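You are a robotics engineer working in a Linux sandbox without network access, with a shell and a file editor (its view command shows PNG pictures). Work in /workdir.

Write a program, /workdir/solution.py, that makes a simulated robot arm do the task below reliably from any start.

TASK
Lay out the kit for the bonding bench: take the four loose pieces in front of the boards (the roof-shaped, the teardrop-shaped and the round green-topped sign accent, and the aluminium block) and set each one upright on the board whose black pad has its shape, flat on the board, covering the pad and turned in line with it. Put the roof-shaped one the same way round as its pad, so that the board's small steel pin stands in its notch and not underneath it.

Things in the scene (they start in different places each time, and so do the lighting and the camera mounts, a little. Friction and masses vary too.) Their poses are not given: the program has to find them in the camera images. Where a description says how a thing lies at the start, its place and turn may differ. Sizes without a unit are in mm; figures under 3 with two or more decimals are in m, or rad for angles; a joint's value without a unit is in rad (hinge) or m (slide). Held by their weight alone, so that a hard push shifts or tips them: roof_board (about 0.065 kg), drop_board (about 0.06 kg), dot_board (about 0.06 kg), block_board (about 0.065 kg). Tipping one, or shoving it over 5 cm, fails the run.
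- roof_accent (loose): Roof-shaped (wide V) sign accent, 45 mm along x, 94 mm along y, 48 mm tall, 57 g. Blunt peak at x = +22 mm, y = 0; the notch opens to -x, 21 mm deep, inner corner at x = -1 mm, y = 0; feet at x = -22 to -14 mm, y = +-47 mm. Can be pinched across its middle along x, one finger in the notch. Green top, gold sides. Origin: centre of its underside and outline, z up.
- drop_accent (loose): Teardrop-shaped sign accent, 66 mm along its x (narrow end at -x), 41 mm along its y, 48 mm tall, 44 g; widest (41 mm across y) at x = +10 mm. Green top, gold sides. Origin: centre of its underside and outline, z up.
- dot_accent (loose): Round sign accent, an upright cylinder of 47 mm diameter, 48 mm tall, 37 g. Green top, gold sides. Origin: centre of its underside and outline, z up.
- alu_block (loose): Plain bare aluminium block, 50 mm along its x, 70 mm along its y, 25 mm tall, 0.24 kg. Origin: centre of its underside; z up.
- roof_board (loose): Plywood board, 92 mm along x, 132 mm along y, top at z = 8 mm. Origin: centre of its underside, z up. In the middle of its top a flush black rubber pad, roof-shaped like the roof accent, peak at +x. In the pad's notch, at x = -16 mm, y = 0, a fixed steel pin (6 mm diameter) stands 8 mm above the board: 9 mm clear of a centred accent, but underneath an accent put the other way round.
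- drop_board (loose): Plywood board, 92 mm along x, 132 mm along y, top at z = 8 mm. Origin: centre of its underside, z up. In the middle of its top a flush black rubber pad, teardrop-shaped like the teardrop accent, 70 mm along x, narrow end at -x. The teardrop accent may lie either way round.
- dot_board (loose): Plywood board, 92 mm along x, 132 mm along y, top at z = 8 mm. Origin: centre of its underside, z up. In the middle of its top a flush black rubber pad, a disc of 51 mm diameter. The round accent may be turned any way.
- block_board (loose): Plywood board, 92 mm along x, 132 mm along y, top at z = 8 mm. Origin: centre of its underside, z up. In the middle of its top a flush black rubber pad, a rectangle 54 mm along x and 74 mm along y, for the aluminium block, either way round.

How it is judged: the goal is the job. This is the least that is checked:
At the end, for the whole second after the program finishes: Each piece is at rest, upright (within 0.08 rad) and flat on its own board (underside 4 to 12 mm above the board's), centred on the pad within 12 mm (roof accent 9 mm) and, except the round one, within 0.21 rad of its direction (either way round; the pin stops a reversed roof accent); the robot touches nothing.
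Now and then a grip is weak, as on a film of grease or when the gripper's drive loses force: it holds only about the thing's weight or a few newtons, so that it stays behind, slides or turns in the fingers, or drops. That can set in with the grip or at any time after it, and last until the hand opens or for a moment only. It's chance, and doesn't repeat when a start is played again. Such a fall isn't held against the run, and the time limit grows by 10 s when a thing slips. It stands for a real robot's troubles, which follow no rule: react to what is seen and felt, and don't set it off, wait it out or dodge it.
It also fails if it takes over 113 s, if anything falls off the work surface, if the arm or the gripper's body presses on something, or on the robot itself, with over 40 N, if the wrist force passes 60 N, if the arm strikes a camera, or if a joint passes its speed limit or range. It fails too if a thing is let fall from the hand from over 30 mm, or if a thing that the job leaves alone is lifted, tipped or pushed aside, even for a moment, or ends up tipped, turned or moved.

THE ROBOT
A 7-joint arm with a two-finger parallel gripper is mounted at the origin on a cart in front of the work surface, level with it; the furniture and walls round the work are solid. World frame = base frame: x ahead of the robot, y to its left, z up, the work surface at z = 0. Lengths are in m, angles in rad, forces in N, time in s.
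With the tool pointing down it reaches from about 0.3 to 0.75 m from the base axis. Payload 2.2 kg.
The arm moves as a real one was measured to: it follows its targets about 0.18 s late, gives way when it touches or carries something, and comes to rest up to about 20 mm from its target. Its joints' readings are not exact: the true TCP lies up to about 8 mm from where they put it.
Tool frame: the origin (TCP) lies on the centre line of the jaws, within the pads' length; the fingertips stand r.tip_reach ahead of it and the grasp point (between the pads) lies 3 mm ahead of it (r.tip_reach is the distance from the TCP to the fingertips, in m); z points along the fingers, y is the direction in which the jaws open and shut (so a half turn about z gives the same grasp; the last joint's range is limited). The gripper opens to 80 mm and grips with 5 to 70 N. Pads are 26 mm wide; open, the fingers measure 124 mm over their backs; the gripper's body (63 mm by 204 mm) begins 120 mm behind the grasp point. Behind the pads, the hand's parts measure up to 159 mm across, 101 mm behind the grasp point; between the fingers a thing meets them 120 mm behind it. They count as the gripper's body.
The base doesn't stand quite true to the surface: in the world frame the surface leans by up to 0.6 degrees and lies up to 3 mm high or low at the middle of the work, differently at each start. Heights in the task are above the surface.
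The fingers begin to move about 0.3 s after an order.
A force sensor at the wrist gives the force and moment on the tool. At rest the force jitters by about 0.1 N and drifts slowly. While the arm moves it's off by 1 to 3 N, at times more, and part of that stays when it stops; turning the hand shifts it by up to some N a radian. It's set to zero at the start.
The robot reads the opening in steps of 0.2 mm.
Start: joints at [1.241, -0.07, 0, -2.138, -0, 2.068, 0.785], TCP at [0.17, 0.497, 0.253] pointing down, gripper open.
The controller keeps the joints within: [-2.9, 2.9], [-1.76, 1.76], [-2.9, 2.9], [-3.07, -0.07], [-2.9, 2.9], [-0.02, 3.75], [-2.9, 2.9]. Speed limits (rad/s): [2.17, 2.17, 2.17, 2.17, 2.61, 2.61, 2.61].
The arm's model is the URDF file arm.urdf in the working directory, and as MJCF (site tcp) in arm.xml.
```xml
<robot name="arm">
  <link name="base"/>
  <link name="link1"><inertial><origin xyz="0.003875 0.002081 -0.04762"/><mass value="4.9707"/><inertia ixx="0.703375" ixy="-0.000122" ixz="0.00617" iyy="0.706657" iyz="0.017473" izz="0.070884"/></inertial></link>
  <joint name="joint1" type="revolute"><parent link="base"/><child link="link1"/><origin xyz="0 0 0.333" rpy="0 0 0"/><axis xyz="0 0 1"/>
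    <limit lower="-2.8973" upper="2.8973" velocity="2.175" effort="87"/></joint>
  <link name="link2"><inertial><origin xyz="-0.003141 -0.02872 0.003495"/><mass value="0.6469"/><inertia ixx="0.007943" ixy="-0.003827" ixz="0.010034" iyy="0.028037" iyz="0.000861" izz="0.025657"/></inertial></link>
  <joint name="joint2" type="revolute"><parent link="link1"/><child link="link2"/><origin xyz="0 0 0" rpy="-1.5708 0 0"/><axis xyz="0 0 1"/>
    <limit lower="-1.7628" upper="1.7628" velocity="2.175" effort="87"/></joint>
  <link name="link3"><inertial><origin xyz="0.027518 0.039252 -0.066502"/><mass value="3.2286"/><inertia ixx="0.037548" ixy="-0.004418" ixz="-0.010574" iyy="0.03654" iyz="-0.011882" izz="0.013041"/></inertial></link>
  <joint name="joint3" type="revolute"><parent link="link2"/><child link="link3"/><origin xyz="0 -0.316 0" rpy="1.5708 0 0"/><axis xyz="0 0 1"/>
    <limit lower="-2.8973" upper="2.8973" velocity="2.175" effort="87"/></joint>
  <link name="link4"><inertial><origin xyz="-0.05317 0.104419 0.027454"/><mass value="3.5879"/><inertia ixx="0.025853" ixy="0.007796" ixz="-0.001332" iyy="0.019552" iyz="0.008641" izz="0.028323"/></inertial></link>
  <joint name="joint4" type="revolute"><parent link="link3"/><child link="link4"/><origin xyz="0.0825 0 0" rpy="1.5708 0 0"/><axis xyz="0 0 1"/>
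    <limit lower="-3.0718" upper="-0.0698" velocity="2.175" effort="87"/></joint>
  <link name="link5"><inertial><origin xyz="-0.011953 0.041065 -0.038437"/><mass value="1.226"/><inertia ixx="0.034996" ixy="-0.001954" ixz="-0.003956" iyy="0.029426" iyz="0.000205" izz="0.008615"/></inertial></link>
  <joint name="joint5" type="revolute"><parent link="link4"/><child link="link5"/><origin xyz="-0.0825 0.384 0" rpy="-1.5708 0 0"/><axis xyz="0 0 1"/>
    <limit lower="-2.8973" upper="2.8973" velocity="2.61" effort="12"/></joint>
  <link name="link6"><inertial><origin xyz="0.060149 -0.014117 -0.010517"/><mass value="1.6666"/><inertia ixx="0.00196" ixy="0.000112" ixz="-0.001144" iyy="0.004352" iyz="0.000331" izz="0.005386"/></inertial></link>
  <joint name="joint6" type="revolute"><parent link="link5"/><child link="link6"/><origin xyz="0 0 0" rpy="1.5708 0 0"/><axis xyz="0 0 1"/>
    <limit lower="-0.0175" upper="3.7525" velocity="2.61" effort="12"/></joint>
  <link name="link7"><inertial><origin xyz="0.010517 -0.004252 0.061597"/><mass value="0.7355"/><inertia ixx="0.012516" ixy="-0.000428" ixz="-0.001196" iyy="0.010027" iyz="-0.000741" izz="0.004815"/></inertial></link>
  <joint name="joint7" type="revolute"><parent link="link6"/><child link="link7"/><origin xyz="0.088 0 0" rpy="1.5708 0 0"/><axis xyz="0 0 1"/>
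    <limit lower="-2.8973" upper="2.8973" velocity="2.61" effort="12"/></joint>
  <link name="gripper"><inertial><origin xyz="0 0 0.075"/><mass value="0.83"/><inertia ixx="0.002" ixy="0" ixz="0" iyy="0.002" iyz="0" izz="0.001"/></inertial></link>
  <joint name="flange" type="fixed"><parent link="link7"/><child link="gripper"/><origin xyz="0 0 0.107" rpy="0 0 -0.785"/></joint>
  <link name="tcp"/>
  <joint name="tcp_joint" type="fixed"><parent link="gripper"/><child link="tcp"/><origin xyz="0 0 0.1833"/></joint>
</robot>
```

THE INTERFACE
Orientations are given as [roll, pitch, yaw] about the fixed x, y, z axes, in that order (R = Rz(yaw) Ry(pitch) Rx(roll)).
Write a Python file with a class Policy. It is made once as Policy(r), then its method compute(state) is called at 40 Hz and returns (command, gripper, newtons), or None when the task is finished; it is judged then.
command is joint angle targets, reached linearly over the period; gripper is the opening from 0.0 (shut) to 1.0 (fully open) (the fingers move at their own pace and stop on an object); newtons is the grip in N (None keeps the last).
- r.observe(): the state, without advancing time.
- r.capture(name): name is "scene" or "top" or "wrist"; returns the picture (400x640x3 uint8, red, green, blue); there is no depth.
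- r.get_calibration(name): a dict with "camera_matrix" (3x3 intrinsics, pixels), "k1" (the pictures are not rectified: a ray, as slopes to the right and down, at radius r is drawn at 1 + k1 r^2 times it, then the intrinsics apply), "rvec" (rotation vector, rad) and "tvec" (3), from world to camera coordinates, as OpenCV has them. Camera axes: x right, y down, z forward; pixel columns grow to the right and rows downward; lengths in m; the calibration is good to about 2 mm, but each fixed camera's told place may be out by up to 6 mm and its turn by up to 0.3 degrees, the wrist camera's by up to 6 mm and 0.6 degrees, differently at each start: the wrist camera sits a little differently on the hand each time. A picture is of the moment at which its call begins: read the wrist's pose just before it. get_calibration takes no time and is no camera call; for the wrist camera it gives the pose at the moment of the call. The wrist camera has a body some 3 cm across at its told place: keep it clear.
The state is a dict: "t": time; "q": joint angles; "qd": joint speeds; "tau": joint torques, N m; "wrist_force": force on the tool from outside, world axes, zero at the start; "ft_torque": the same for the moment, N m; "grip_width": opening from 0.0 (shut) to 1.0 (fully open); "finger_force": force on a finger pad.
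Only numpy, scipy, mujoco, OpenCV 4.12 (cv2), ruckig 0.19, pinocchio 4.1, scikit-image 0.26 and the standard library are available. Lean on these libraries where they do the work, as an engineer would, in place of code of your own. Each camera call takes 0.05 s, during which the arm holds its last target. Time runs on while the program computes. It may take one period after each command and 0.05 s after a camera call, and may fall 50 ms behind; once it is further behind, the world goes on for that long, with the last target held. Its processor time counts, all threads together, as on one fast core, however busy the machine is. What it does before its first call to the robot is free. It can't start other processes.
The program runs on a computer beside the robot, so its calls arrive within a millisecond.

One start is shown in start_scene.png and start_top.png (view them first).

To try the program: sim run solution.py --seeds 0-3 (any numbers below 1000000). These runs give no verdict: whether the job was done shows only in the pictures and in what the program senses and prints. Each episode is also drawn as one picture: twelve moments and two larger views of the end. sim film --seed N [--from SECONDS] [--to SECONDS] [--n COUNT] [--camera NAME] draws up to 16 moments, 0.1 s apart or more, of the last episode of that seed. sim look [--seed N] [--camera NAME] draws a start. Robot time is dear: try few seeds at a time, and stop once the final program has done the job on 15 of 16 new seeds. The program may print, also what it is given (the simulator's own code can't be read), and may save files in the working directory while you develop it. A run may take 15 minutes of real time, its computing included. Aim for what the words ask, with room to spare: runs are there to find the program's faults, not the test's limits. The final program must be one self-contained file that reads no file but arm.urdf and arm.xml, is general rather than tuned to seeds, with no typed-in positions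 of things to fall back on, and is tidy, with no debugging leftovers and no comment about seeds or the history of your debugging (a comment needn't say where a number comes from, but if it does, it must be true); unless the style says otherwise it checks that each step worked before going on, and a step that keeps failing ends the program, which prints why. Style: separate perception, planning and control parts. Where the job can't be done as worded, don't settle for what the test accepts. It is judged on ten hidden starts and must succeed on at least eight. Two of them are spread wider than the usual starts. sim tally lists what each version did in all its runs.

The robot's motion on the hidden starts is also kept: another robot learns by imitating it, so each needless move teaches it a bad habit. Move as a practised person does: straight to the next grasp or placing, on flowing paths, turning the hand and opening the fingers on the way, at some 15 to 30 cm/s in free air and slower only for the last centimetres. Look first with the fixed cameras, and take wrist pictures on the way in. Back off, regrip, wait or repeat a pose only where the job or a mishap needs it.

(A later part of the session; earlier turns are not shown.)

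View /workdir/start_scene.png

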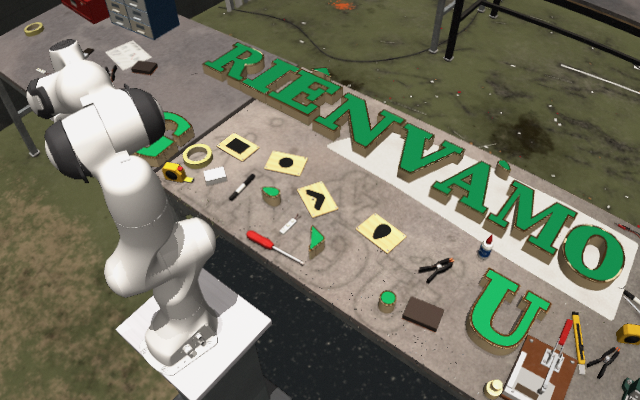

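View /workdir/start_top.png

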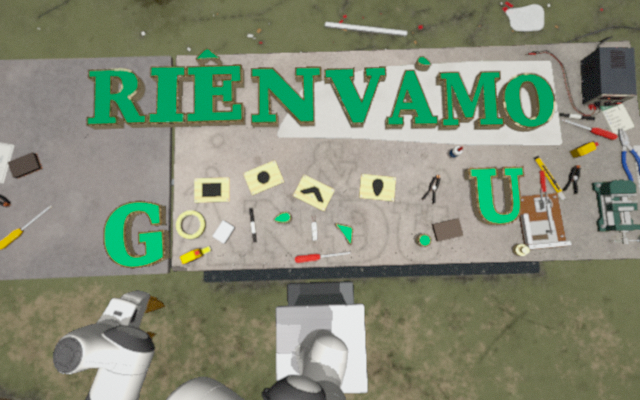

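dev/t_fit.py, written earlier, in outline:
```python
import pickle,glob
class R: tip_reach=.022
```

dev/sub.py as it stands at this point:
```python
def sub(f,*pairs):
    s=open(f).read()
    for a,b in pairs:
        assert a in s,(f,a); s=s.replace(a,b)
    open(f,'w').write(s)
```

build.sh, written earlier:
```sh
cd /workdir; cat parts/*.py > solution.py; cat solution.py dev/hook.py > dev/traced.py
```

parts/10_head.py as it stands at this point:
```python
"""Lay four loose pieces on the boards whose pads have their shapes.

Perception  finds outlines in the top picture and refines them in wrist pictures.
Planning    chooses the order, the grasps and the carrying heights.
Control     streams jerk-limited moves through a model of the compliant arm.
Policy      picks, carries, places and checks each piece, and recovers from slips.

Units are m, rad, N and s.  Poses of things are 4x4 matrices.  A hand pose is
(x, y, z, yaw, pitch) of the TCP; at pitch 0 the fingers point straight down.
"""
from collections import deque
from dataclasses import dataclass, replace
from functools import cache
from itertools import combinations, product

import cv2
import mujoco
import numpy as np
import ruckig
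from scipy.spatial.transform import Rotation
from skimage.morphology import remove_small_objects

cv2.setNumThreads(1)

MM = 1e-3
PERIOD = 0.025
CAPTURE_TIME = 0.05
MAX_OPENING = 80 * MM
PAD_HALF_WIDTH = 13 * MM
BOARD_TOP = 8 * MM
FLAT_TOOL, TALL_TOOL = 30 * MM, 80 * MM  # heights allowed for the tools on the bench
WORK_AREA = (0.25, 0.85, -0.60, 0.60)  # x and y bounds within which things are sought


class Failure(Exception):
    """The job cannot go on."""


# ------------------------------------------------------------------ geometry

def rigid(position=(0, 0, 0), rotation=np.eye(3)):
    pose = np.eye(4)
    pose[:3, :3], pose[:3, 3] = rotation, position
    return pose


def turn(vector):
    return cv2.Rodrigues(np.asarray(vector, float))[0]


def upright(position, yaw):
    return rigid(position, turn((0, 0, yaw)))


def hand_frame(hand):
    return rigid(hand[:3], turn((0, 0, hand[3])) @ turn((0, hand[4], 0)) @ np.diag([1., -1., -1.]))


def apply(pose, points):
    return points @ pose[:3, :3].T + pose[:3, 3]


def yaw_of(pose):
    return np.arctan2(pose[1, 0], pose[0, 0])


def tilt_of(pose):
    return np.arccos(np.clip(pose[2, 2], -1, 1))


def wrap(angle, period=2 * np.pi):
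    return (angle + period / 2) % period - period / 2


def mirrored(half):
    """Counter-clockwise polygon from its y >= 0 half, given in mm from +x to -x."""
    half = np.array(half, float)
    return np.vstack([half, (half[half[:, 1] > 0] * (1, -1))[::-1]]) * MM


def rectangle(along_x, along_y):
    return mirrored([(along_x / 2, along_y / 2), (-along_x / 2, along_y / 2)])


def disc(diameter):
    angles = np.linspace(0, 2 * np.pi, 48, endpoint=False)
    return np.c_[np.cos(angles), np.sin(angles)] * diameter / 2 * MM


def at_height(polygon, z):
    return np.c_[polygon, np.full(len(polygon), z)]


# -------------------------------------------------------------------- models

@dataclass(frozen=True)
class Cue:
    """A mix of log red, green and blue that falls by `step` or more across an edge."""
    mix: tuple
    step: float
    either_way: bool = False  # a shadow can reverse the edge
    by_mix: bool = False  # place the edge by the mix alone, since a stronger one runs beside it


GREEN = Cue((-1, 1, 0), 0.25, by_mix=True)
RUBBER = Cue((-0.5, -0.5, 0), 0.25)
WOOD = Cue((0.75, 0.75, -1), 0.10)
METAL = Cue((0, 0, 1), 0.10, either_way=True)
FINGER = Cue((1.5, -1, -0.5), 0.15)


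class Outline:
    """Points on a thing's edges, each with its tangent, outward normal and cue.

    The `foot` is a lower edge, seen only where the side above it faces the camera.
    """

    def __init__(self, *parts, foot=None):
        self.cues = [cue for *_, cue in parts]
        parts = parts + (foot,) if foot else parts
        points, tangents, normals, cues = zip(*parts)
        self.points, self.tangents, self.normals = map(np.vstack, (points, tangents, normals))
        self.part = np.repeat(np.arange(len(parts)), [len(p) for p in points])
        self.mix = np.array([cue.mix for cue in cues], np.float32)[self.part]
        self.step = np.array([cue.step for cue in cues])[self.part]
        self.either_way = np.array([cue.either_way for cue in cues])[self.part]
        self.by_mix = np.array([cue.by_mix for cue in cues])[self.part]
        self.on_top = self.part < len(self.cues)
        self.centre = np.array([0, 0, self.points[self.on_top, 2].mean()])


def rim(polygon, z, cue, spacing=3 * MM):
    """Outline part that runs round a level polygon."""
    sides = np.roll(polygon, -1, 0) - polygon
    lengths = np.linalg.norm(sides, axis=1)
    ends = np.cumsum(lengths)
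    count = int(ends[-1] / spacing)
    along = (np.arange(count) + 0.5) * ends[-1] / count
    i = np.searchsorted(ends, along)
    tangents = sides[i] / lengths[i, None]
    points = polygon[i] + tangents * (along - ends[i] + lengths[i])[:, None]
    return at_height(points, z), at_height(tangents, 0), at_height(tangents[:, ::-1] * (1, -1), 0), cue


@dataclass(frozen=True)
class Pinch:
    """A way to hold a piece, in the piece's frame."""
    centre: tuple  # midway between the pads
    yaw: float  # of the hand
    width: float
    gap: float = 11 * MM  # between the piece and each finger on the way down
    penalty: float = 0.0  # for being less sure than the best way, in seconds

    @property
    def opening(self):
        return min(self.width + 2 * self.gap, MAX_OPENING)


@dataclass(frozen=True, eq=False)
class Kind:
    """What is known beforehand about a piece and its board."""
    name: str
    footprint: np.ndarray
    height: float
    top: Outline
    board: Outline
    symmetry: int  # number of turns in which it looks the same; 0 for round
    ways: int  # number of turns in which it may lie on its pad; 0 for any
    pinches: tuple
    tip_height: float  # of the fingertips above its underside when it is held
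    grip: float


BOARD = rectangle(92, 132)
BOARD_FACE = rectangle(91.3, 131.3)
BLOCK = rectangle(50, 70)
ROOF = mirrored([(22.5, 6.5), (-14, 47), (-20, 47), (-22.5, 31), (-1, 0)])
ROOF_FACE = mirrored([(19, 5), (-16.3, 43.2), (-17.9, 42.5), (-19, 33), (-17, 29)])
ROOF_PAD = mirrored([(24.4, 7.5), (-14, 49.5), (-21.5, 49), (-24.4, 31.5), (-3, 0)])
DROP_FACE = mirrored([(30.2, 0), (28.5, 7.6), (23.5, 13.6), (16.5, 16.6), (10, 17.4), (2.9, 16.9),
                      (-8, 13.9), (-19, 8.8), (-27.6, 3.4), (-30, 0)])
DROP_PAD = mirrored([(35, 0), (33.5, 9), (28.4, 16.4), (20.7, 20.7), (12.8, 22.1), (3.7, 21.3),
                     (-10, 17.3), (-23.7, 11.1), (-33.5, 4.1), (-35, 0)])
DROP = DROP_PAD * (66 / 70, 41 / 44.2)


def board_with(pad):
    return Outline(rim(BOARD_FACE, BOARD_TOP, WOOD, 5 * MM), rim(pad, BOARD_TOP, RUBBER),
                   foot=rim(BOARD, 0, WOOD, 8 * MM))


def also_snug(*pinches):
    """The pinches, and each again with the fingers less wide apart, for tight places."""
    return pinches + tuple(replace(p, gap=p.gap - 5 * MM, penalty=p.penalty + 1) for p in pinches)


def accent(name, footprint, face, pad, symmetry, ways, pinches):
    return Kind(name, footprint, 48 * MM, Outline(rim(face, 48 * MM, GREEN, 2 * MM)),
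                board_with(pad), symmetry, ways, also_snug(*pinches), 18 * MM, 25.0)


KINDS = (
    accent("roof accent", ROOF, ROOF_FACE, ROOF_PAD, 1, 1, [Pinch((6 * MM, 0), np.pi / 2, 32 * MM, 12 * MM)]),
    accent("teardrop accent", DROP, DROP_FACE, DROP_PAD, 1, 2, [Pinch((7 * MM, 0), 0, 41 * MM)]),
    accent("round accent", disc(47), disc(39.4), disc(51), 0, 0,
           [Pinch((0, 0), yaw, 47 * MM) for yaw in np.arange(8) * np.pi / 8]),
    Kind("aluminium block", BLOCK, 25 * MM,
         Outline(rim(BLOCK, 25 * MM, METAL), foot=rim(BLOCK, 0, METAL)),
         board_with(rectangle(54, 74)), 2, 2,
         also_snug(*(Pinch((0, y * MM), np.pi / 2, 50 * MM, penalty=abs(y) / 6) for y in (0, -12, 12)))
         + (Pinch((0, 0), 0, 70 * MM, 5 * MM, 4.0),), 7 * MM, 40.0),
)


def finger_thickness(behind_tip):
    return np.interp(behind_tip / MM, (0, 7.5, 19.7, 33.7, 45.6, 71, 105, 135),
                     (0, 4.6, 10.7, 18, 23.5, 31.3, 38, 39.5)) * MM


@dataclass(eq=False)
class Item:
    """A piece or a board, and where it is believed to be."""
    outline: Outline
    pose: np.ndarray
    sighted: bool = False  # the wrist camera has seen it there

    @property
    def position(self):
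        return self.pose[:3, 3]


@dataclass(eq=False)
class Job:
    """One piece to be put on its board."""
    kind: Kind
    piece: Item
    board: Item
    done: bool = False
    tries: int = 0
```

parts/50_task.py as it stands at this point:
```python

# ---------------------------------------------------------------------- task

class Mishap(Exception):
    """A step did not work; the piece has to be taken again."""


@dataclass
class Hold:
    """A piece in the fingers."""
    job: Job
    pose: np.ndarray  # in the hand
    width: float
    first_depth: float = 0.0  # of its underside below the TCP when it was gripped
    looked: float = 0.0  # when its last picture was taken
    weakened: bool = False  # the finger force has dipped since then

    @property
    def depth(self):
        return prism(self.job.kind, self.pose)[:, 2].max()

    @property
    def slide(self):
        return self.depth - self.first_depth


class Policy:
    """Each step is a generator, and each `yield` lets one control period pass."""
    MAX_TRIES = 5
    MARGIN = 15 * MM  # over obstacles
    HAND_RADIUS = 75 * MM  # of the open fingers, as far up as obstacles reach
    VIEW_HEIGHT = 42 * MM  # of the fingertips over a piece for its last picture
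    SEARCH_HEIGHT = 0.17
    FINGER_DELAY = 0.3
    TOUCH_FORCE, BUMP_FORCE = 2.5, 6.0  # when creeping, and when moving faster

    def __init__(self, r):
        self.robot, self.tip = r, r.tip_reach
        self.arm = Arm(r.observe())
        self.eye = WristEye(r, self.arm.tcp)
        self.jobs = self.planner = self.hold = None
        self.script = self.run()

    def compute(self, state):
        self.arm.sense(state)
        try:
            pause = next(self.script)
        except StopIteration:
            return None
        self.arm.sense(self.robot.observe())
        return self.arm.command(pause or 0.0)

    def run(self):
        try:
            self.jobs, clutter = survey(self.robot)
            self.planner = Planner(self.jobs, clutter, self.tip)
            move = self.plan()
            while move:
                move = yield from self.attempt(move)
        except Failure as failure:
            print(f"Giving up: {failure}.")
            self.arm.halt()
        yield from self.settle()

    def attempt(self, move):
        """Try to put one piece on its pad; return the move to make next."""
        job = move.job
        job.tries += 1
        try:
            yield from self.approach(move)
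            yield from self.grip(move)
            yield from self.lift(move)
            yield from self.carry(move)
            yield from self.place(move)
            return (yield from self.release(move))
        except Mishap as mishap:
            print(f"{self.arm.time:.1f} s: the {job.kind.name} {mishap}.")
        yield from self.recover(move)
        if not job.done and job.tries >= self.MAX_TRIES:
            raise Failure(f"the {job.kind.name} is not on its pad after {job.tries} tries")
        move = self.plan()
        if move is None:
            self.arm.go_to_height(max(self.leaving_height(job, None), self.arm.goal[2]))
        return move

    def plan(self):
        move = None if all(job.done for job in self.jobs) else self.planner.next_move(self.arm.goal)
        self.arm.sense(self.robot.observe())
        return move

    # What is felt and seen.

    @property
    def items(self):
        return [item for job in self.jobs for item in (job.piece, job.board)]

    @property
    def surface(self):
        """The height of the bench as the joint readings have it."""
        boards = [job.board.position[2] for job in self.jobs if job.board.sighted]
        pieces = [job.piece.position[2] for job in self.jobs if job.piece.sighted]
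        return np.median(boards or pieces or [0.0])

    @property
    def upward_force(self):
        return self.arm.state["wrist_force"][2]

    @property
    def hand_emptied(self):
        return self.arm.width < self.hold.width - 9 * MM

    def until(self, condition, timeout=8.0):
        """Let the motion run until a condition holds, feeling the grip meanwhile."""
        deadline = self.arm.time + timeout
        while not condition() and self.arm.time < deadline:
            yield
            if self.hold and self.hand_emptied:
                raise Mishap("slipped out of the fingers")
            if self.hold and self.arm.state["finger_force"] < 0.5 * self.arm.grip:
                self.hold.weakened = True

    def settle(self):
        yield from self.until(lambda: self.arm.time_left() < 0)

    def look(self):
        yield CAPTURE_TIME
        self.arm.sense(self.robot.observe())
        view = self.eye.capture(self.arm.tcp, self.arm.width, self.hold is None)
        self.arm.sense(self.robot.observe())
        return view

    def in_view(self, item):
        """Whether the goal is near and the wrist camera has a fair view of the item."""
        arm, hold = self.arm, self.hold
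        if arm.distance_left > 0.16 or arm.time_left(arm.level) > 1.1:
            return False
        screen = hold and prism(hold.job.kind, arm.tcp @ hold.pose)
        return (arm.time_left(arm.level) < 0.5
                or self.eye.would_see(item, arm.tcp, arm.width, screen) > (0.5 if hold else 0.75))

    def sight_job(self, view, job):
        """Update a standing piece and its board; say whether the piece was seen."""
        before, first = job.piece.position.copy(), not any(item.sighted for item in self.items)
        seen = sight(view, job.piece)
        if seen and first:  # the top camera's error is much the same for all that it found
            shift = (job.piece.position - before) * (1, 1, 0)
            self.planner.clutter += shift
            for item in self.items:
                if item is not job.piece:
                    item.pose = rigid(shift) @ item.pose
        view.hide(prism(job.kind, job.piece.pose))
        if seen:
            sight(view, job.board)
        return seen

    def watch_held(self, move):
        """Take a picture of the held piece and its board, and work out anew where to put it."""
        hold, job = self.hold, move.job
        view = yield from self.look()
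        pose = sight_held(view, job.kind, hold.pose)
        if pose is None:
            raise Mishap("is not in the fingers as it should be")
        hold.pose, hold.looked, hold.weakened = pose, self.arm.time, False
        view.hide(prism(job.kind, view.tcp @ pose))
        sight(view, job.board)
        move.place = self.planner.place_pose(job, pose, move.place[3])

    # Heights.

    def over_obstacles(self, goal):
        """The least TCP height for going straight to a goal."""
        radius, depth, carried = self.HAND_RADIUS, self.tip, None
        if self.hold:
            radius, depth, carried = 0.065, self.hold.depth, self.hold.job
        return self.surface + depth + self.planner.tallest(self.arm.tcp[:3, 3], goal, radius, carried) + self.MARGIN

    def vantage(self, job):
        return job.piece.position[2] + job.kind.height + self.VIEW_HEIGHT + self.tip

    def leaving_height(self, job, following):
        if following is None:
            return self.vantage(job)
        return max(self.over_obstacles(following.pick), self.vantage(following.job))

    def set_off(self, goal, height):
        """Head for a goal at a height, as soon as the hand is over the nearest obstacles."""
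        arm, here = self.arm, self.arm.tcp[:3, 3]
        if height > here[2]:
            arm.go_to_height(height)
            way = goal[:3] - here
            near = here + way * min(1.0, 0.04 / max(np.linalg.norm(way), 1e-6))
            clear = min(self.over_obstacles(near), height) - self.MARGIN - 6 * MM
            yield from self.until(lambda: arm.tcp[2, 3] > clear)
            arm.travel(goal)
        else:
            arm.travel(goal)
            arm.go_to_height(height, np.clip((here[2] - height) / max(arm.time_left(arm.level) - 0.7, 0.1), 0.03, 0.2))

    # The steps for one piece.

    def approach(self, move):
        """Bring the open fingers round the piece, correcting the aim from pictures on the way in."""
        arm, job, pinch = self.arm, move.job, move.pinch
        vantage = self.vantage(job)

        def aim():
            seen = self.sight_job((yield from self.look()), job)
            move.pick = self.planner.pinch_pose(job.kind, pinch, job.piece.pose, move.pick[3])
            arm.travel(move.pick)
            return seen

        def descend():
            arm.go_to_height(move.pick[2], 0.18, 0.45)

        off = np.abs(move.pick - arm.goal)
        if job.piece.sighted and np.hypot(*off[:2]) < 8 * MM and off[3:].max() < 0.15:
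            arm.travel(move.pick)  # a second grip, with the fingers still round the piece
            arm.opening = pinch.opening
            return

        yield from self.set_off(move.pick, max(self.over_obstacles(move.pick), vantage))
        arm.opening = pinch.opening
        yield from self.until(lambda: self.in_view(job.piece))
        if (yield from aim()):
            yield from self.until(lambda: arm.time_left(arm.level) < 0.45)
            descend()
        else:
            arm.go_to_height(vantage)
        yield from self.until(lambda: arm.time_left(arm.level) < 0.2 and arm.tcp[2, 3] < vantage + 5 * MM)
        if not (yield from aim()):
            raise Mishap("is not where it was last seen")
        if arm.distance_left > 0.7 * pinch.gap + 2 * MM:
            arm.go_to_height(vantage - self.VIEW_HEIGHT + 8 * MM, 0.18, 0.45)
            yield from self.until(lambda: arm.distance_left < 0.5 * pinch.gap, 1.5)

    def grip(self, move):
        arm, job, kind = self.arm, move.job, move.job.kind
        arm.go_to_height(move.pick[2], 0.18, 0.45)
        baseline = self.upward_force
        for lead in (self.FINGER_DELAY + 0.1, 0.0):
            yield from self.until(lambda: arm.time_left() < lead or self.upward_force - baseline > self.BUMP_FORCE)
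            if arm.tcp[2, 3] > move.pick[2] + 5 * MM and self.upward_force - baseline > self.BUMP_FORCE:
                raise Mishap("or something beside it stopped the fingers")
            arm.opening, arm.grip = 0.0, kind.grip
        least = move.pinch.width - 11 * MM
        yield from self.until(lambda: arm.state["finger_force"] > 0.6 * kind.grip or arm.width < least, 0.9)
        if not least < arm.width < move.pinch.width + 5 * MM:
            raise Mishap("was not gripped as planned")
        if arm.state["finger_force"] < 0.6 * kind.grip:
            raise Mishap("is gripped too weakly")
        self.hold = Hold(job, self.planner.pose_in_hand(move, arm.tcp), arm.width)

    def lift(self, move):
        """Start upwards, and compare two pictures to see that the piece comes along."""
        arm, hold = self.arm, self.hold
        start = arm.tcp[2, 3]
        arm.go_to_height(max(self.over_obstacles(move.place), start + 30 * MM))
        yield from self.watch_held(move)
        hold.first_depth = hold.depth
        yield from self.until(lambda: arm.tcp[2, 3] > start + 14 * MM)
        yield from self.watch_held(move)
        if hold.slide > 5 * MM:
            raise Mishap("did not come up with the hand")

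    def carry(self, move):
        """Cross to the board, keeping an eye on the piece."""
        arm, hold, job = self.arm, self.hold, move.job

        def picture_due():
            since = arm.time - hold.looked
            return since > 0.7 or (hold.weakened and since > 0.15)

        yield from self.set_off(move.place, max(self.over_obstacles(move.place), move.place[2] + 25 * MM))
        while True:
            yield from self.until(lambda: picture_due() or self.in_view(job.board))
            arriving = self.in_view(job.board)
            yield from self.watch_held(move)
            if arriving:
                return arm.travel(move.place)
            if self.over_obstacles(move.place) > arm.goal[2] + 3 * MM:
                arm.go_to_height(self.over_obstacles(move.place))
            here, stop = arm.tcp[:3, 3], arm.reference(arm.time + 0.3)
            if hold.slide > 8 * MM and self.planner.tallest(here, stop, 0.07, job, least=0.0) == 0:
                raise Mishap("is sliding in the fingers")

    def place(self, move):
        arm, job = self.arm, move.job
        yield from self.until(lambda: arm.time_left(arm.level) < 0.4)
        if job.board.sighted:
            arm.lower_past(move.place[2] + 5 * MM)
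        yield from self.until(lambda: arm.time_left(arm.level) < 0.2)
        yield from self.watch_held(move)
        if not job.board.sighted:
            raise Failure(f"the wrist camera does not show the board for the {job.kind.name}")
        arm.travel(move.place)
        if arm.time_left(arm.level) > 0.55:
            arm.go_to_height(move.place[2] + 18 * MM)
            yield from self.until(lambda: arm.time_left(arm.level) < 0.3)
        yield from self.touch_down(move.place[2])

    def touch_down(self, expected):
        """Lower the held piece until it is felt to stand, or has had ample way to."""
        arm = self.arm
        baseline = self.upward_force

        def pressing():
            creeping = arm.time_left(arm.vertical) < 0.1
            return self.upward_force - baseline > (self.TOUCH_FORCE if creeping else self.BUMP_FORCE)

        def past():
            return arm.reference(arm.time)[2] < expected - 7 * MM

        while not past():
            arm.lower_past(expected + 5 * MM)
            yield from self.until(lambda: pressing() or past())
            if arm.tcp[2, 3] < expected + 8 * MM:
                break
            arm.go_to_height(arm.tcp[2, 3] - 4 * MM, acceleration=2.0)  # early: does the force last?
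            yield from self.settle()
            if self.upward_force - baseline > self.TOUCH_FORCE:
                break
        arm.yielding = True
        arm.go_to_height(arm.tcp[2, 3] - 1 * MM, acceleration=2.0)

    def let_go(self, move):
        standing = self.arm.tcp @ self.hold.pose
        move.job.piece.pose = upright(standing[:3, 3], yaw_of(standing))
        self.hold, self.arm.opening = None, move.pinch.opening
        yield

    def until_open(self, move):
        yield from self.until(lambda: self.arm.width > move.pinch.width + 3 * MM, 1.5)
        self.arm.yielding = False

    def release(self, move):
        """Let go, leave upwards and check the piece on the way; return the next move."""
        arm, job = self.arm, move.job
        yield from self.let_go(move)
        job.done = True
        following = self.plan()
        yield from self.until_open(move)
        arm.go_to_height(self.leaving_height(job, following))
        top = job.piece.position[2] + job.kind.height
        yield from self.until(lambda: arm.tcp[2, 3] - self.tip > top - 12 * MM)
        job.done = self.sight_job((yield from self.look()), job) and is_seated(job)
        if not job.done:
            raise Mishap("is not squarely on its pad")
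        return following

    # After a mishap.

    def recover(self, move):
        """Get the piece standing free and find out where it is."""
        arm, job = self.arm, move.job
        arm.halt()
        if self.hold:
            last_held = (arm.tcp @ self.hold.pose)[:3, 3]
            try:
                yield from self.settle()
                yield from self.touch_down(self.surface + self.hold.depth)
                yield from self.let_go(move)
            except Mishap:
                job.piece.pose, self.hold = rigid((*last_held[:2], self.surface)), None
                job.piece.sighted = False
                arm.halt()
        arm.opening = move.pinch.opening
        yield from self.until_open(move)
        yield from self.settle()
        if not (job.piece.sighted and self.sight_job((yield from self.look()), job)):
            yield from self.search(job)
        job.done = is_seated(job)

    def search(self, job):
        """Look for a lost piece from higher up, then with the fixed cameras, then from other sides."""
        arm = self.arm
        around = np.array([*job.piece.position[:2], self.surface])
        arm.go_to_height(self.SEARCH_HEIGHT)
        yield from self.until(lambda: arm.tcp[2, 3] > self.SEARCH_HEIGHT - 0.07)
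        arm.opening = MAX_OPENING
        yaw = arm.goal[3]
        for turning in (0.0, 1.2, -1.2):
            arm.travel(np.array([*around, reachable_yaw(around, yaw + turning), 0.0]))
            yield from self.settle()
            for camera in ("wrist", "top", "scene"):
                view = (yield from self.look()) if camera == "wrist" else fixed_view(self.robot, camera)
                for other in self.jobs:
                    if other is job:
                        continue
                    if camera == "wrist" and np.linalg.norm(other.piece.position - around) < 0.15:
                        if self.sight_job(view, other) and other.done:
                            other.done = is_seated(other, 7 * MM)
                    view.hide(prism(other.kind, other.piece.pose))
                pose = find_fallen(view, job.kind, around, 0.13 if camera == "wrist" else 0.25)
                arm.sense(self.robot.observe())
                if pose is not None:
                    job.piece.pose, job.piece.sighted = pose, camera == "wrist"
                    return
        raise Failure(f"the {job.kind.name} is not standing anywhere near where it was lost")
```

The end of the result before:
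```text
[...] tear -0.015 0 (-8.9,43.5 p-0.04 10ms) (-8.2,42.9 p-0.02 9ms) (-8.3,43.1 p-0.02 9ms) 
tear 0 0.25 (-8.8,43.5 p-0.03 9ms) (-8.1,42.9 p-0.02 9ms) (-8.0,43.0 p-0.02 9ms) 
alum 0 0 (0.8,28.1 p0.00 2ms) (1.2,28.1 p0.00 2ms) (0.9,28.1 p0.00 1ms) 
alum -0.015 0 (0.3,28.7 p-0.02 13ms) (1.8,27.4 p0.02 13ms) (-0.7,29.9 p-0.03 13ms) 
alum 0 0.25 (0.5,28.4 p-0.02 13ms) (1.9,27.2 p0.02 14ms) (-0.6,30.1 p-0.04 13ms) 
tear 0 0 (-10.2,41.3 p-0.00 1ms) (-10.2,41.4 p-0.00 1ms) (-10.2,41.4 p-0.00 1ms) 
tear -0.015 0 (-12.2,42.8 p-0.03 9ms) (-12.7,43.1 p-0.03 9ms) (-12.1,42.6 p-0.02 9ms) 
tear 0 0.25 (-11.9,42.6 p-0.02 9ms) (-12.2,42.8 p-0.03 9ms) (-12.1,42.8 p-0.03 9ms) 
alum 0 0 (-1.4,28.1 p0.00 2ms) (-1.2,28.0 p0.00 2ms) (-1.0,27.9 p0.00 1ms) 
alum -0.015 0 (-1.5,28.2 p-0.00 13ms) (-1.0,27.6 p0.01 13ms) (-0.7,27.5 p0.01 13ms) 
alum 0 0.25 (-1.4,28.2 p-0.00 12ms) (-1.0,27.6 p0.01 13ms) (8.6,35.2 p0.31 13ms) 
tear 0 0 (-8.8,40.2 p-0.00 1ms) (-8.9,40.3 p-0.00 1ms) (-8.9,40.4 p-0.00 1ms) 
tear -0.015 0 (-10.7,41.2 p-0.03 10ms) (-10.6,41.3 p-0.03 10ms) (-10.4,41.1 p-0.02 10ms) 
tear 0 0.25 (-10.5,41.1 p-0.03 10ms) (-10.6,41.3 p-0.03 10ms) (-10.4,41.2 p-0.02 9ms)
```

```bash
cd /workdir; cat > dev/t_held2.py <<'E'
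import sys,time; sys.path.insert(0,'dev')
from t_fit import *
k=KN['alum']
for step in (.1,.05):
  k.top.step[:]=step
  for f in sorted(glob.glob('data/run_*'))[:7]:
    log,pics,fits=pickle.load(open(f,'rb')); s=''; h=None
    tg=[l['tcp'] for l in log if l['hold'] and l['finger_force']>35][0]; it=None
    for n,px,seen,ag,pose,name,fr in fits:
        if name!=['alum']: continue
        v=mk(pics[n])
        if fr[4]<.01:
            if h is not None: it.pose=upright((tg2@h)[:3,3],yaw_of(tg2@h))
            it=it or Item(k.top,upright((*pose[:2,3]+[.005,.005],0),yaw_of(pose)+.05)); ok=sight(v,it); s+=f'{ok} {it.position*1e3} '; continue
        if h is None: h=np.linalg.inv(tg)@it.pose; h[1,3]=0; s+=f'exp {h[:3,3]*1e3} '; tg2=[l['tcp'] for l in log if l['hold'] and l['finger_force']>35][-1]
        a=fit_outline(v,k.top,v.tcp@h,HELD_FAST,v.tcp[:3,:3],reaches=(4,2)).agreement
        g=h=sight_held(v,k,h); s+=f"({g[0,3]*1e3:.1f},{g[2,3]*1e3:.1f} p{np.arctan2(-g[0,2],-g[2,2]):.2f} a{a:.2f}) "
    print(s)
E
python3 dev/t_held2.py
```

```text
True [ 488.4 -103.8   -1.6] True [ 488.4 -105.7   -0.6] exp [ 0.5  0.  27.2] (-0.4,27.3 p-0.00 a1.00) (-0.3,27.4 p-0.00 a0.85) (-0.4,27.9 p-0.00 a1.00) True [688.6 222.1   5.3] 
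True [494.1  78.7  -2.8] True [494.7  78.5  -2.9] exp [-4.7  0.  35.9] (-3.8,36.5 p-0.00 a1.00) (-3.7,36.3 p-0.00 a1.00) (-3.9,36.9 p-0.00 a1.00) True [ 619.  -377.3    4.6] 
True [ 499.3 -309.3   -2.9] True [ 500.4 -309.7   -3.9] exp [ 1.3  0.  27.6] (0.8,28.5 p-0.00 a1.00) (0.5,28.8 p-0.00 a1.00) (0.8,28.4 p-0.00 a1.00) True [ 615.6 -205.6    3.2] 
False [ 425.5 -352.9    0. ] True [ 420.7 -359.1    0.8] exp [ 0.3  0.  28.3] (0.2,27.9 p0.00 a1.00) (0.1,28.2 p0.00 a1.00) (0.1,28.2 p0.00 a0.96) True [719.  -88.1   6.4] 
True [439.4 -19.2  -6.7] True [438.8 -18.4  -3.9] exp [-0.1  0.  27.5] (1.9,27.1 p0.00 a1.00) (1.9,27.0 p0.00 a0.96) (1.9,27.0 p0.00 a0.94) True [694.   80.3   4.9] 
True [ 493.8 -301.7    0.3] True [ 494.3 -302.5    0.1] exp [ 0.   0.  28.3] (0.7,28.2 p-0.00 a1.00) (1.1,28.2 p-0.00 a1.00) (0.8,28.1 p-0.00 a1.00) True [ 700.9 -184.9    7.1] 
True [354.  419.8   2.9] True [353.8 422.2   1.2] exp [-0.5  0.  27.6] (-1.4,28.0 p0.00 a1.00) (-1.2,27.9 p0.00 a1.00) (-1.0,27.9 p0.00 a1.00) True [605.9 223.5  11.3] 
True [ 488.4 -103.7   -1.6] True [ 488.4 -105.7   -0.7] exp [ 0.4  0.  27.2] (-0.5,27.3 p-0.00 a1.00) (-0.4,27.4 p-0.00 a0.96) (-0.4,27.7 p-0.00 a1.00) True [688.6 222.1   5.3] 
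True [494.1  78.7  -2.8] True [494.7  78.5  -2.9] exp [-4.7  0.  35.9] (-3.7,36.3 p-0.00 a1.00) (-3.7,36.1 p-0.00 a1.00) (-3.8,36.7 p-0.00 a1.00) True [ 619.  -377.3    4.6] 
True [ 499.3 -309.4   -3. ] True [ 500.3 -309.7   -3.9] exp [ 1.2  0.  27.6] (0.8,28.6 p-0.00 a1.00) (0.6,28.8 p-0.00 a1.00) (0.8,28.4 p-0.00 a1.00) True [ 615.6 -205.6    3.2] 
False [ 425.5 -352.9    0. ] True [ 420.7 -359.1    0.8] exp [ 0.3  0.  28.3] (0.2,27.9 p0.00 a1.00) (0.1,28.2 p0.00 a1.00) (0.1,28.2 p0.00 a0.96) True [719.  -88.1   6.5] 
True [439.4 -19.1  -6.8] True [438.8 -18.3  -3.9] exp [-0.1  0.  27.6] (1.9,27.1 p0.00 a1.00) (1.9,27.0 p0.00 a0.96) (1.9,27.0 p0.00 a0.94) True [694.   80.4   5. ] 
True [ 493.8 -301.7    0.3] True [ 494.2 -302.5    0.1] exp [-0.   0.  28.3] (0.7,28.2 p-0.00 a1.00) (1.1,28.2 p-0.00 a1.00) (0.8,28.2 p-0.00 a1.00) True [ 700.9 -184.9    7.2] 
True [354.2 419.6   2.5] True [353.8 422.2   1.1] exp [-0.5  0.  27.7] (-1.4,28.0 p0.00 a1.00) (-1.2,27.9 p0.00 a1.00) (-1.1,28.0 p0.00 a1.00) True [605.9 223.5  11.2]
```

```bash
cd /workdir; sed -i 's/METAL = Cue((0, 0, 1), 0.10/METAL = Cue((0, 0, 1), 0.08/' parts/10_head.py; sh dev/build.sh; mkdir -p data/old; mv data/run_* data/old/; sim run dev/traced.py --seeds 5,7,102,111
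```

```text
seed 5: ran (34.33 s, 0.53 s of it while the program computed)
  peaks (forces smoothed over 0.04 s; joint_speed as a share of its limit): {'wrist_N': 5.77, 'joint_speed': 0.71}
  printed:
    25.5 s: the roof accent is not squarely on its pad.
    /workdir/data/run_1799224167684.pkl
    mount [ 5.8  1.7 -0. ] 3
    roof  True 2 [-0.3 -0.7  0.5] 0.007 | teard True 1 [ 0.9 -1.8 -0.9] 0.002 | round True 1 [ 0.7 -1.6  0.4] 0.0 | alumi True 1 [ 2.2 -1.6  1.4] 0.001 | 
seed 7: ran (25.76 s, 0.56 s of it while the program computed)
  peaks (forces smoothed over 0.04 s; joint_speed as a share of its limit): {'wrist_N': 5.1, 'joint_speed': 0.53}
  printed:
    /workdir/data/run_1799224161131.pkl
    mount [ 0.9 -1.5 -3. ] 3
    roof  True 1 [ 1.4 -0.7 -0.4] 0.011 | teard True 1 [-0.1 -0.3 -1.9] -0.002 | round True 1 [ 0.7 -1.7 -0.2] 0.0 | alumi True 1 [ 1.  -0.3  0.8] 0.007 | 
seed 102: ran (29.6 s, 0.5 s of it while the program computed)
  peaks (forces smoothed over 0.04 s; joint_speed as a share of its limit): {'wrist_N': 5.14, 'joint_speed': 0.59}
  printed:
    /workdir/data/run_1799224159987.pkl
    mount [ 3.8 -0.7  3.5] 3
    roof  True 1 [ 1.4 -1.1 -2. ] 0.002 | teard True 1 [ 2.2 -1.6 -2.1] -0.008 | round True 1 [ 1.3 -1.  -1.5] 0.0 | alumi True 1 [1.7 0.1 1.7] -0.001 | 
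seed 111: ran (28.03 s, 0.51 s of it while the program computed)
  peaks (forces smoothed over 0.04 s; joint_speed as a share of its limit): {'wrist_N': 5.66, 'joint_speed': 0.73}
  printed:
    /workdir/data/run_1799224159289.pkl
    mount [-0.5  1.  -1.5] 3
    roof  True 1 [ 1.1  0.5 -1.8] 0.006 | teard True 1 [ 1.7  0.7 -1. ] -0.001 | round True 1 [ 0.9 -1.3 -1. ] 0.0 | alumi True 1 [ 0.7 -2.1  0.3] -0.001 | 
seed 5 drawn, picture: /workdir/pics/film_14_5.png
seed 7 drawn, picture: /workdir/pics/film_14_7.png
seed 102 drawn, picture: /workdir/pics/film_14_102.png
seed 111 drawn, picture: /workdir/pics/film_14_111.png
4 run
```

```bash
cd /workdir; python3 dev/show.py data/run_1799224167684.pkl | tail -22
```

View /workdir/pics/p.png

View /workdir/pics/film_14_102.png

```text
16.5 alum s0.64 a1.00 [ 2.  -0.2 28.1] y0.452 HELD p0.001 | 
17.2 alum s0.64 a1.00 [ 2.  -0.2 28. ] y0.405 HELD p0.001 | Balum s0.97 a0.86 [696.1  77.3  -3. ] y0.325 | 
17.4 alum s0.64 a0.98 [ 2.  -0.2 28.1] y0.392 HELD p0.001 | Balum s0.90 a1.00 [695.1  77.5  -3.1] y0.326 | 
17.9 alum s0.64 a0.98 [ 2.  -0.3 28.1] y0.336 HELD p0.001 | Balum s0.43 a1.00 [693.1  79.2  -6.2] y0.318 | 
19.3 alum s1.00 a0.95 [694.7  78.6   4.9] y0.318 | Balum s0.52 a0.94 [692.5  80.2  -4.4] y0.318 | 
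19.8 roof s1.00 a1.00 [511.4  96.4  -4.7] y2.341 | 
20.6 roof s1.00 a1.00 [509.8  94.7  -4.9] y2.344 | 
21.6 roof s0.53 a1.00 [-1.2  6.3 39.6] y2.293 HELD p-0.000 | 
22.0 roof s0.53 a0.96 [-1.1  6.3 39.6] y2.291 HELD p-0.000 | 
22.8 roof s0.53 a1.00 [-1.3  6.4 39.8] y1.720 HELD p-0.000 | Broof s0.97 a0.91 [567.4 357.3  -4.6] y-0.235 | 
23.2 roof s0.54 a1.00 [-1.1  6.5 39.6] y1.157 HELD p-0.000 | Broof s0.78 a1.00 [566.3 357.2  -2.6] y-0.239 | 
24.1 roof s0.54 a1.00 [-1.   6.5 39.6] y0.057 HELD p-0.000 | Broof s0.32 a0.93 [565.2 357.6  -5.8] y-0.238 | 
25.4 roof s1.00 a1.00 [566.7 357.9   5.1] y0.048 | Broof s0.37 a0.89 [565.2 358.1  -4. ] y-0.235 | 
25.8 roof s1.00 a1.00 [567.8 357.7   4.8] y0.045 | Broof s0.43 a0.99 [566.5 358.   -4.6] y-0.239 | 
27.6 roof s0.85 a1.00 [565.2 354.1   3.1] y0.045 | Broof s0.48 a1.00 [564.  354.9  -5.2] y-0.238 | 
28.5 roof s1.00 a1.00 [567.4 352.6   4.2] y0.041 | Broof s0.52 a0.98 [566.1 353.2  -5.3] y-0.240 | 
29.5 roof s0.61 a0.98 [ 0.2 -7.2 38.8] y0.137 HELD p0.000 | Broof s0.41 a0.93 [564.9 354.5  -4.1] y-0.235 | 
29.9 roof s0.61 a1.00 [ 0.4 -7.2 38.4] y0.136 HELD p0.000 | Broof s0.40 a0.94 [565.3 354.2  -4.2] y-0.237 | 
30.4 roof s0.61 a1.00 [ 0.4 -7.2 38.3] y-0.005 HELD p0.000 | Broof s0.39 a0.91 [565.2 354.1  -4.4] y-0.239 | 
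30.7 roof s0.61 a1.00 [ 0.4 -7.2 38.2] y-0.234 HELD p0.000 | Broof s0.39 a0.96 [564.5 354.3  -4.3] y-0.240 | 
32.4 roof s1.00 a0.99 [564.5 353.6   4.5] y-0.243 | Broof s0.37 a0.98 [564.8 354.3  -4. ] y-0.236 | 
33.0
```

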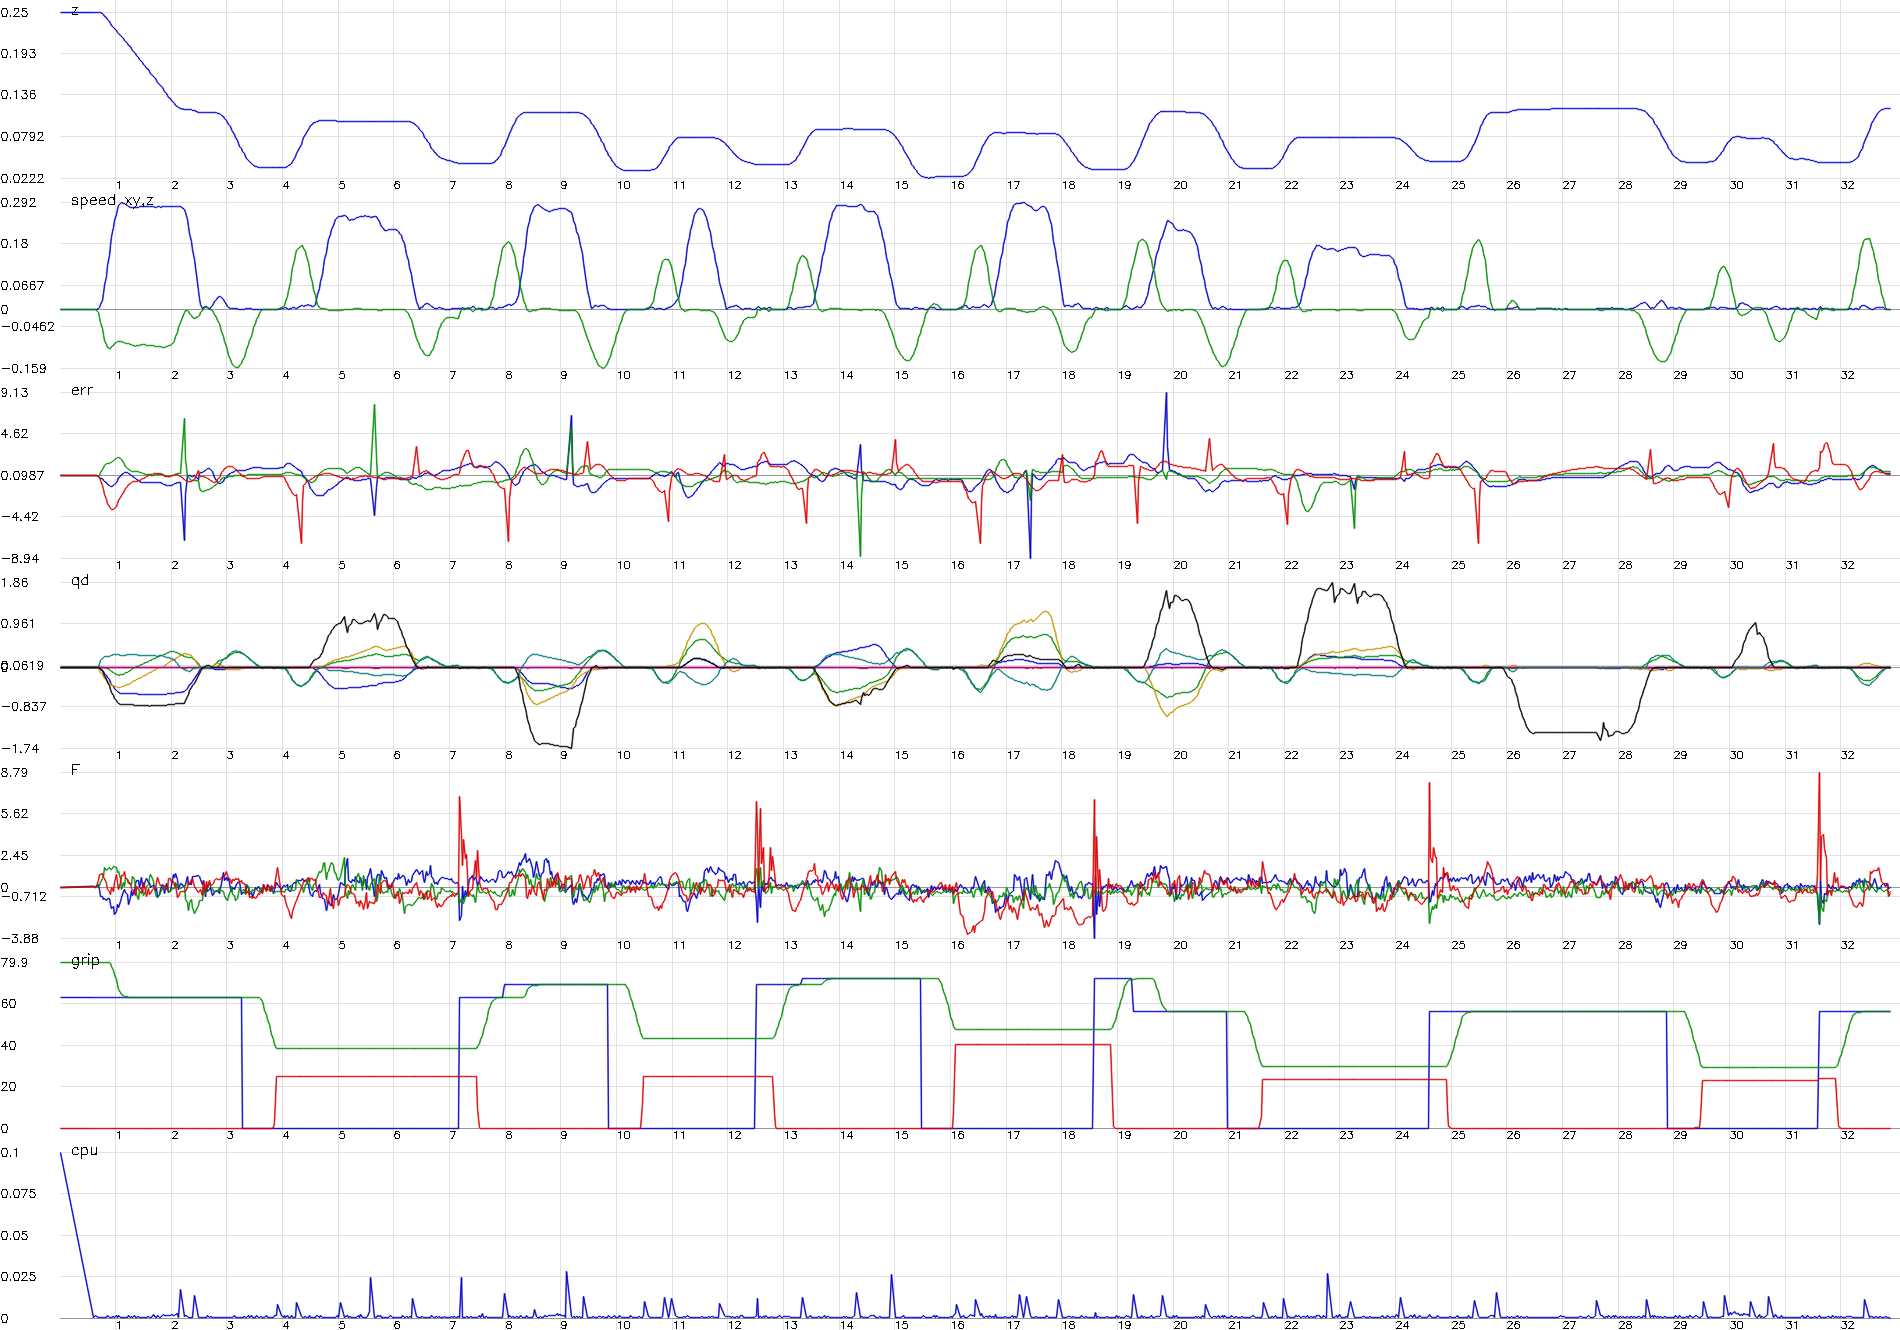

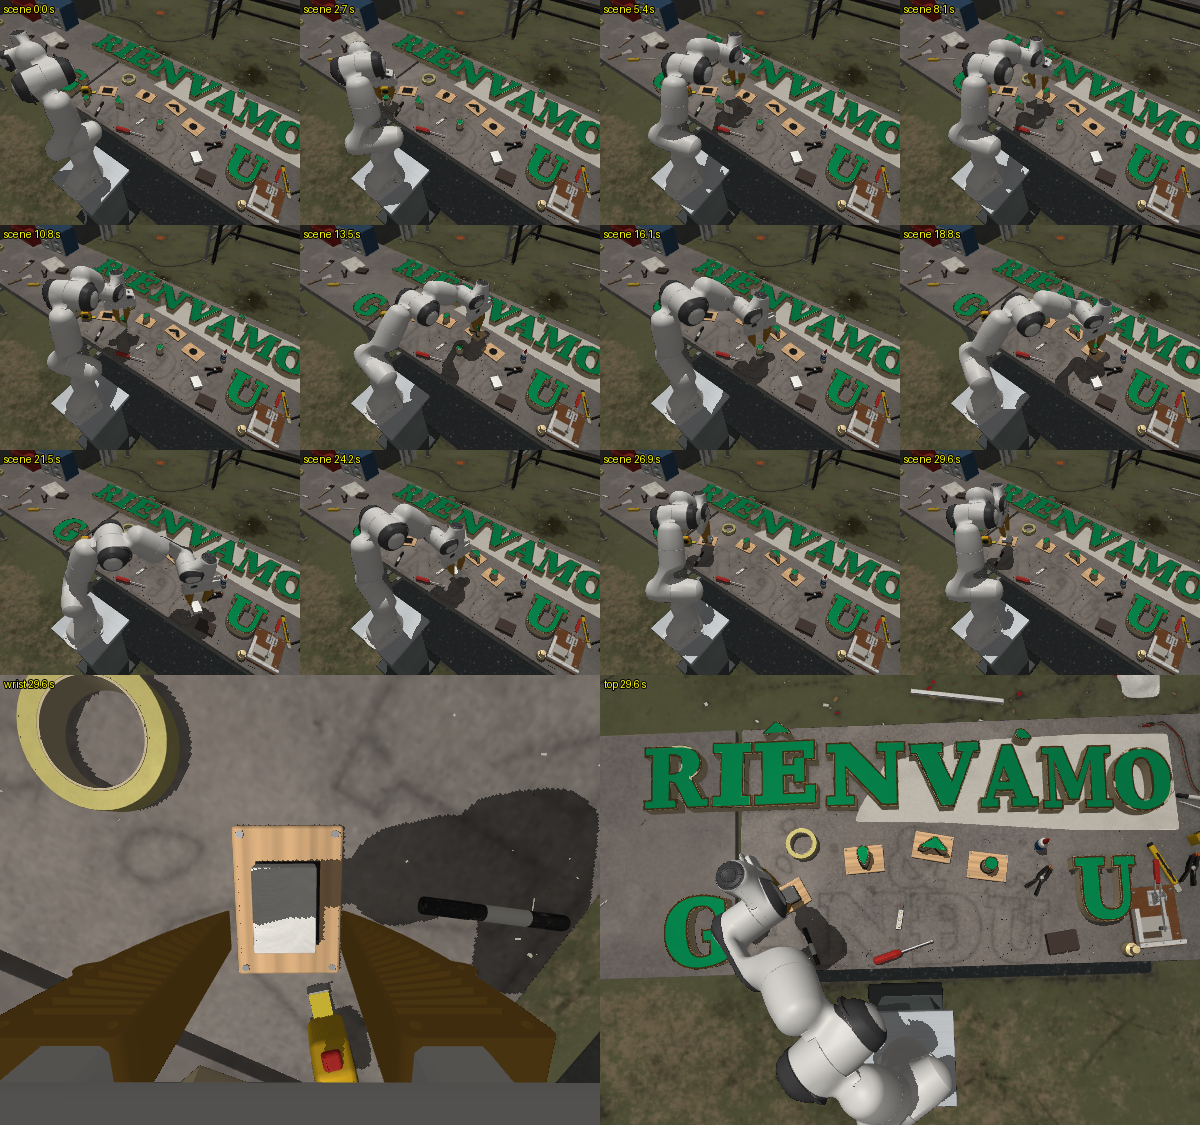

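```bash
cd /workdir; python3 - <<'E'
import sys; sys.path.insert(0,'dev'); from sub import sub
sub('parts/50_task.py',("arm.time_left(arm.level) < 0.45)\n            descend()","arm.time_left(arm.level) < 0.52)\n            descend()"),
("arm.time_left(arm.level) < 0.2 and arm.tcp","arm.time_left(arm.level) < 0.25 and arm.tcp"),
("arm.time_left(arm.level) < 0.4)\n        if job.board","arm.time_left(arm.level) < 0.45)\n        if job.board"),
("arm.time_left(arm.level) < 0.2)\n        yield from self.watch_held","arm.time_left(arm.level) < 0.25)\n        yield from self.watch_held"))
E
cat > dev/inject.py <<'E'

_P2=Policy
class Policy(_P2):
    t0=None; used=None
    def compute(s,st):
        o=_P2.compute(s,st)
        if o is None: return o
        if s.used is None: s.used=set(); s.rng=np.random.default_rng(int(abs(s.jobs[0].piece.position[0])*1e7))
        if s.hold and s.hold.job not in s.used:
            s.used.add(s.hold.job); mode=MODES[(len(s.used)-1)%len(MODES)]
            s.t0=st['t']+s.rng.uniform(*mode[:2]); s.dur=mode[2]; s.w=s.hold.width+mode[3]
            print(f'inject {s.hold.job.kind.name} at {s.t0+.3:.1f}',mode)
        if s.t0 and s.t0<st['t']<s.t0+s.dur: return o[0],min(s.w/.08,1),o[2]
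        return o
E
sh dev/build.sh; (cat dev/traced.py; echo 'MODES=[(0,0.01,.4,.007),(.7,1.3,.35,.007),(.6,1.2,.35,.007),(1.2,1.9,.35,.007)]'; cat dev/inject.py) > dev/faults.py; sim run dev/faults.py --seeds 10-12
```

```text
seed 10: ran (29.18 s, 2.73 s of it while the program computed)
  peaks (forces smoothed over 0.04 s; joint_speed as a share of its limit): {'wrist_N': 3.94, 'joint_speed': 0.62}
  printed:
    inject aluminium block at 3.9 (0, 0.01, 0.4, 0.007)
    4.3 s: the aluminium block is not in the fingers as it should be.
    inject teardrop accent at 15.0 (0.7, 1.3, 0.35, 0.007)
    15.3 s: the teardrop accent is not in the fingers as it should be.
    19.4 s: the teardrop accent is not where it was last seen.
    21.6 s: the teardrop accent is not where it was last seen.
    23.8 s: the teardrop accent is not where it was last seen.
    26.1 s: the teardrop accent is not where it was last seen.
    Giving up: the teardrop accent is not on its pad after 5 tries.
    /workdir/data/run_1799224259294.pkl
    mount [-1.9 -3.7  0.7] 3
    roof  False 0 [-207.5 -315.    -8. ] 0.865 | teard False 5 [-208.7   93.7   -6.7] -0.09 | round False 0 [-84.6 330.2  -8. ] 0.0 | alumi True 2 [-1.9 -0.7  3.4] 0.0 | 
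seed 11: ran (22.48 s, 0.63 s of it while the program computed)
  peaks (forces smoothed over 0.04 s; joint_speed as a share of its limit): {'wrist_N': 4.45, 'joint_speed': 0.55}
  printed:
    inject aluminium block at 3.8 (0, 0.01, 0.4, 0.007)
    4.2 s: the aluminium block is not in the fingers as it should be.
    inject round accent at 14.8 (0.7, 1.3, 0.35, 0.007)
    15.3 s: the round accent is not in the fingers as it should be.
    Giving up: the round accent is not standing anywhere near where it was lost.
    /workdir/data/run_1799224254783.pkl
    mount [-3.3  2.   0.5] 3
    roof  False 0 [ -87.1 -272.9   -8. ] -2.968 | teard False 0 [-86.8 352.7  -8. ] -2.746 | round False 1 [ -3.1   2.4 -14.8] 0.0 | alumi True 2 [2.  0.2 1. ] 0.01 | 
seed 12: ran (17.48 s, 0.66 s of it while the program computed)
  peaks (forces smoothed over 0.04 s; joint_speed as a share of its limit): {'wrist_N': 2.26, 'joint_speed': 0.69}
  printed:
    inject roof accent at 3.6 (0, 0.01, 0.4, 0.007)
    4.0 s: the roof accent is not in the fingers as it should be.
    inject round accent at 9.8 (0.7, 1.3, 0.35, 0.007)
    10.0 s: the round accent is not in the fingers as it should be.
    Giving up: the round accent is not standing anywhere near where it was lost.
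    /workdir/data/run_1799224242309.pkl
    mount [ 3.1 -0.2 -5.9] 3
    roof  False 1 [-269.6   58.   -12. ] -2.686 | teard False 0 [-95.2 546.9 -15. ] -1.433 | round False 1 [ -25.9 -225.7   -7. ] 0.0 | alumi False 0 [-333.2 -289.8   -8. ] -0.594 | 
seed 10 drawn, picture: /workdir/pics/film_17_10.png
seed 11 drawn, picture: /workdir/pics/film_17_11.png
seed 12 drawn, picture: /workdir/pics/film_17_12.png
3 run
```

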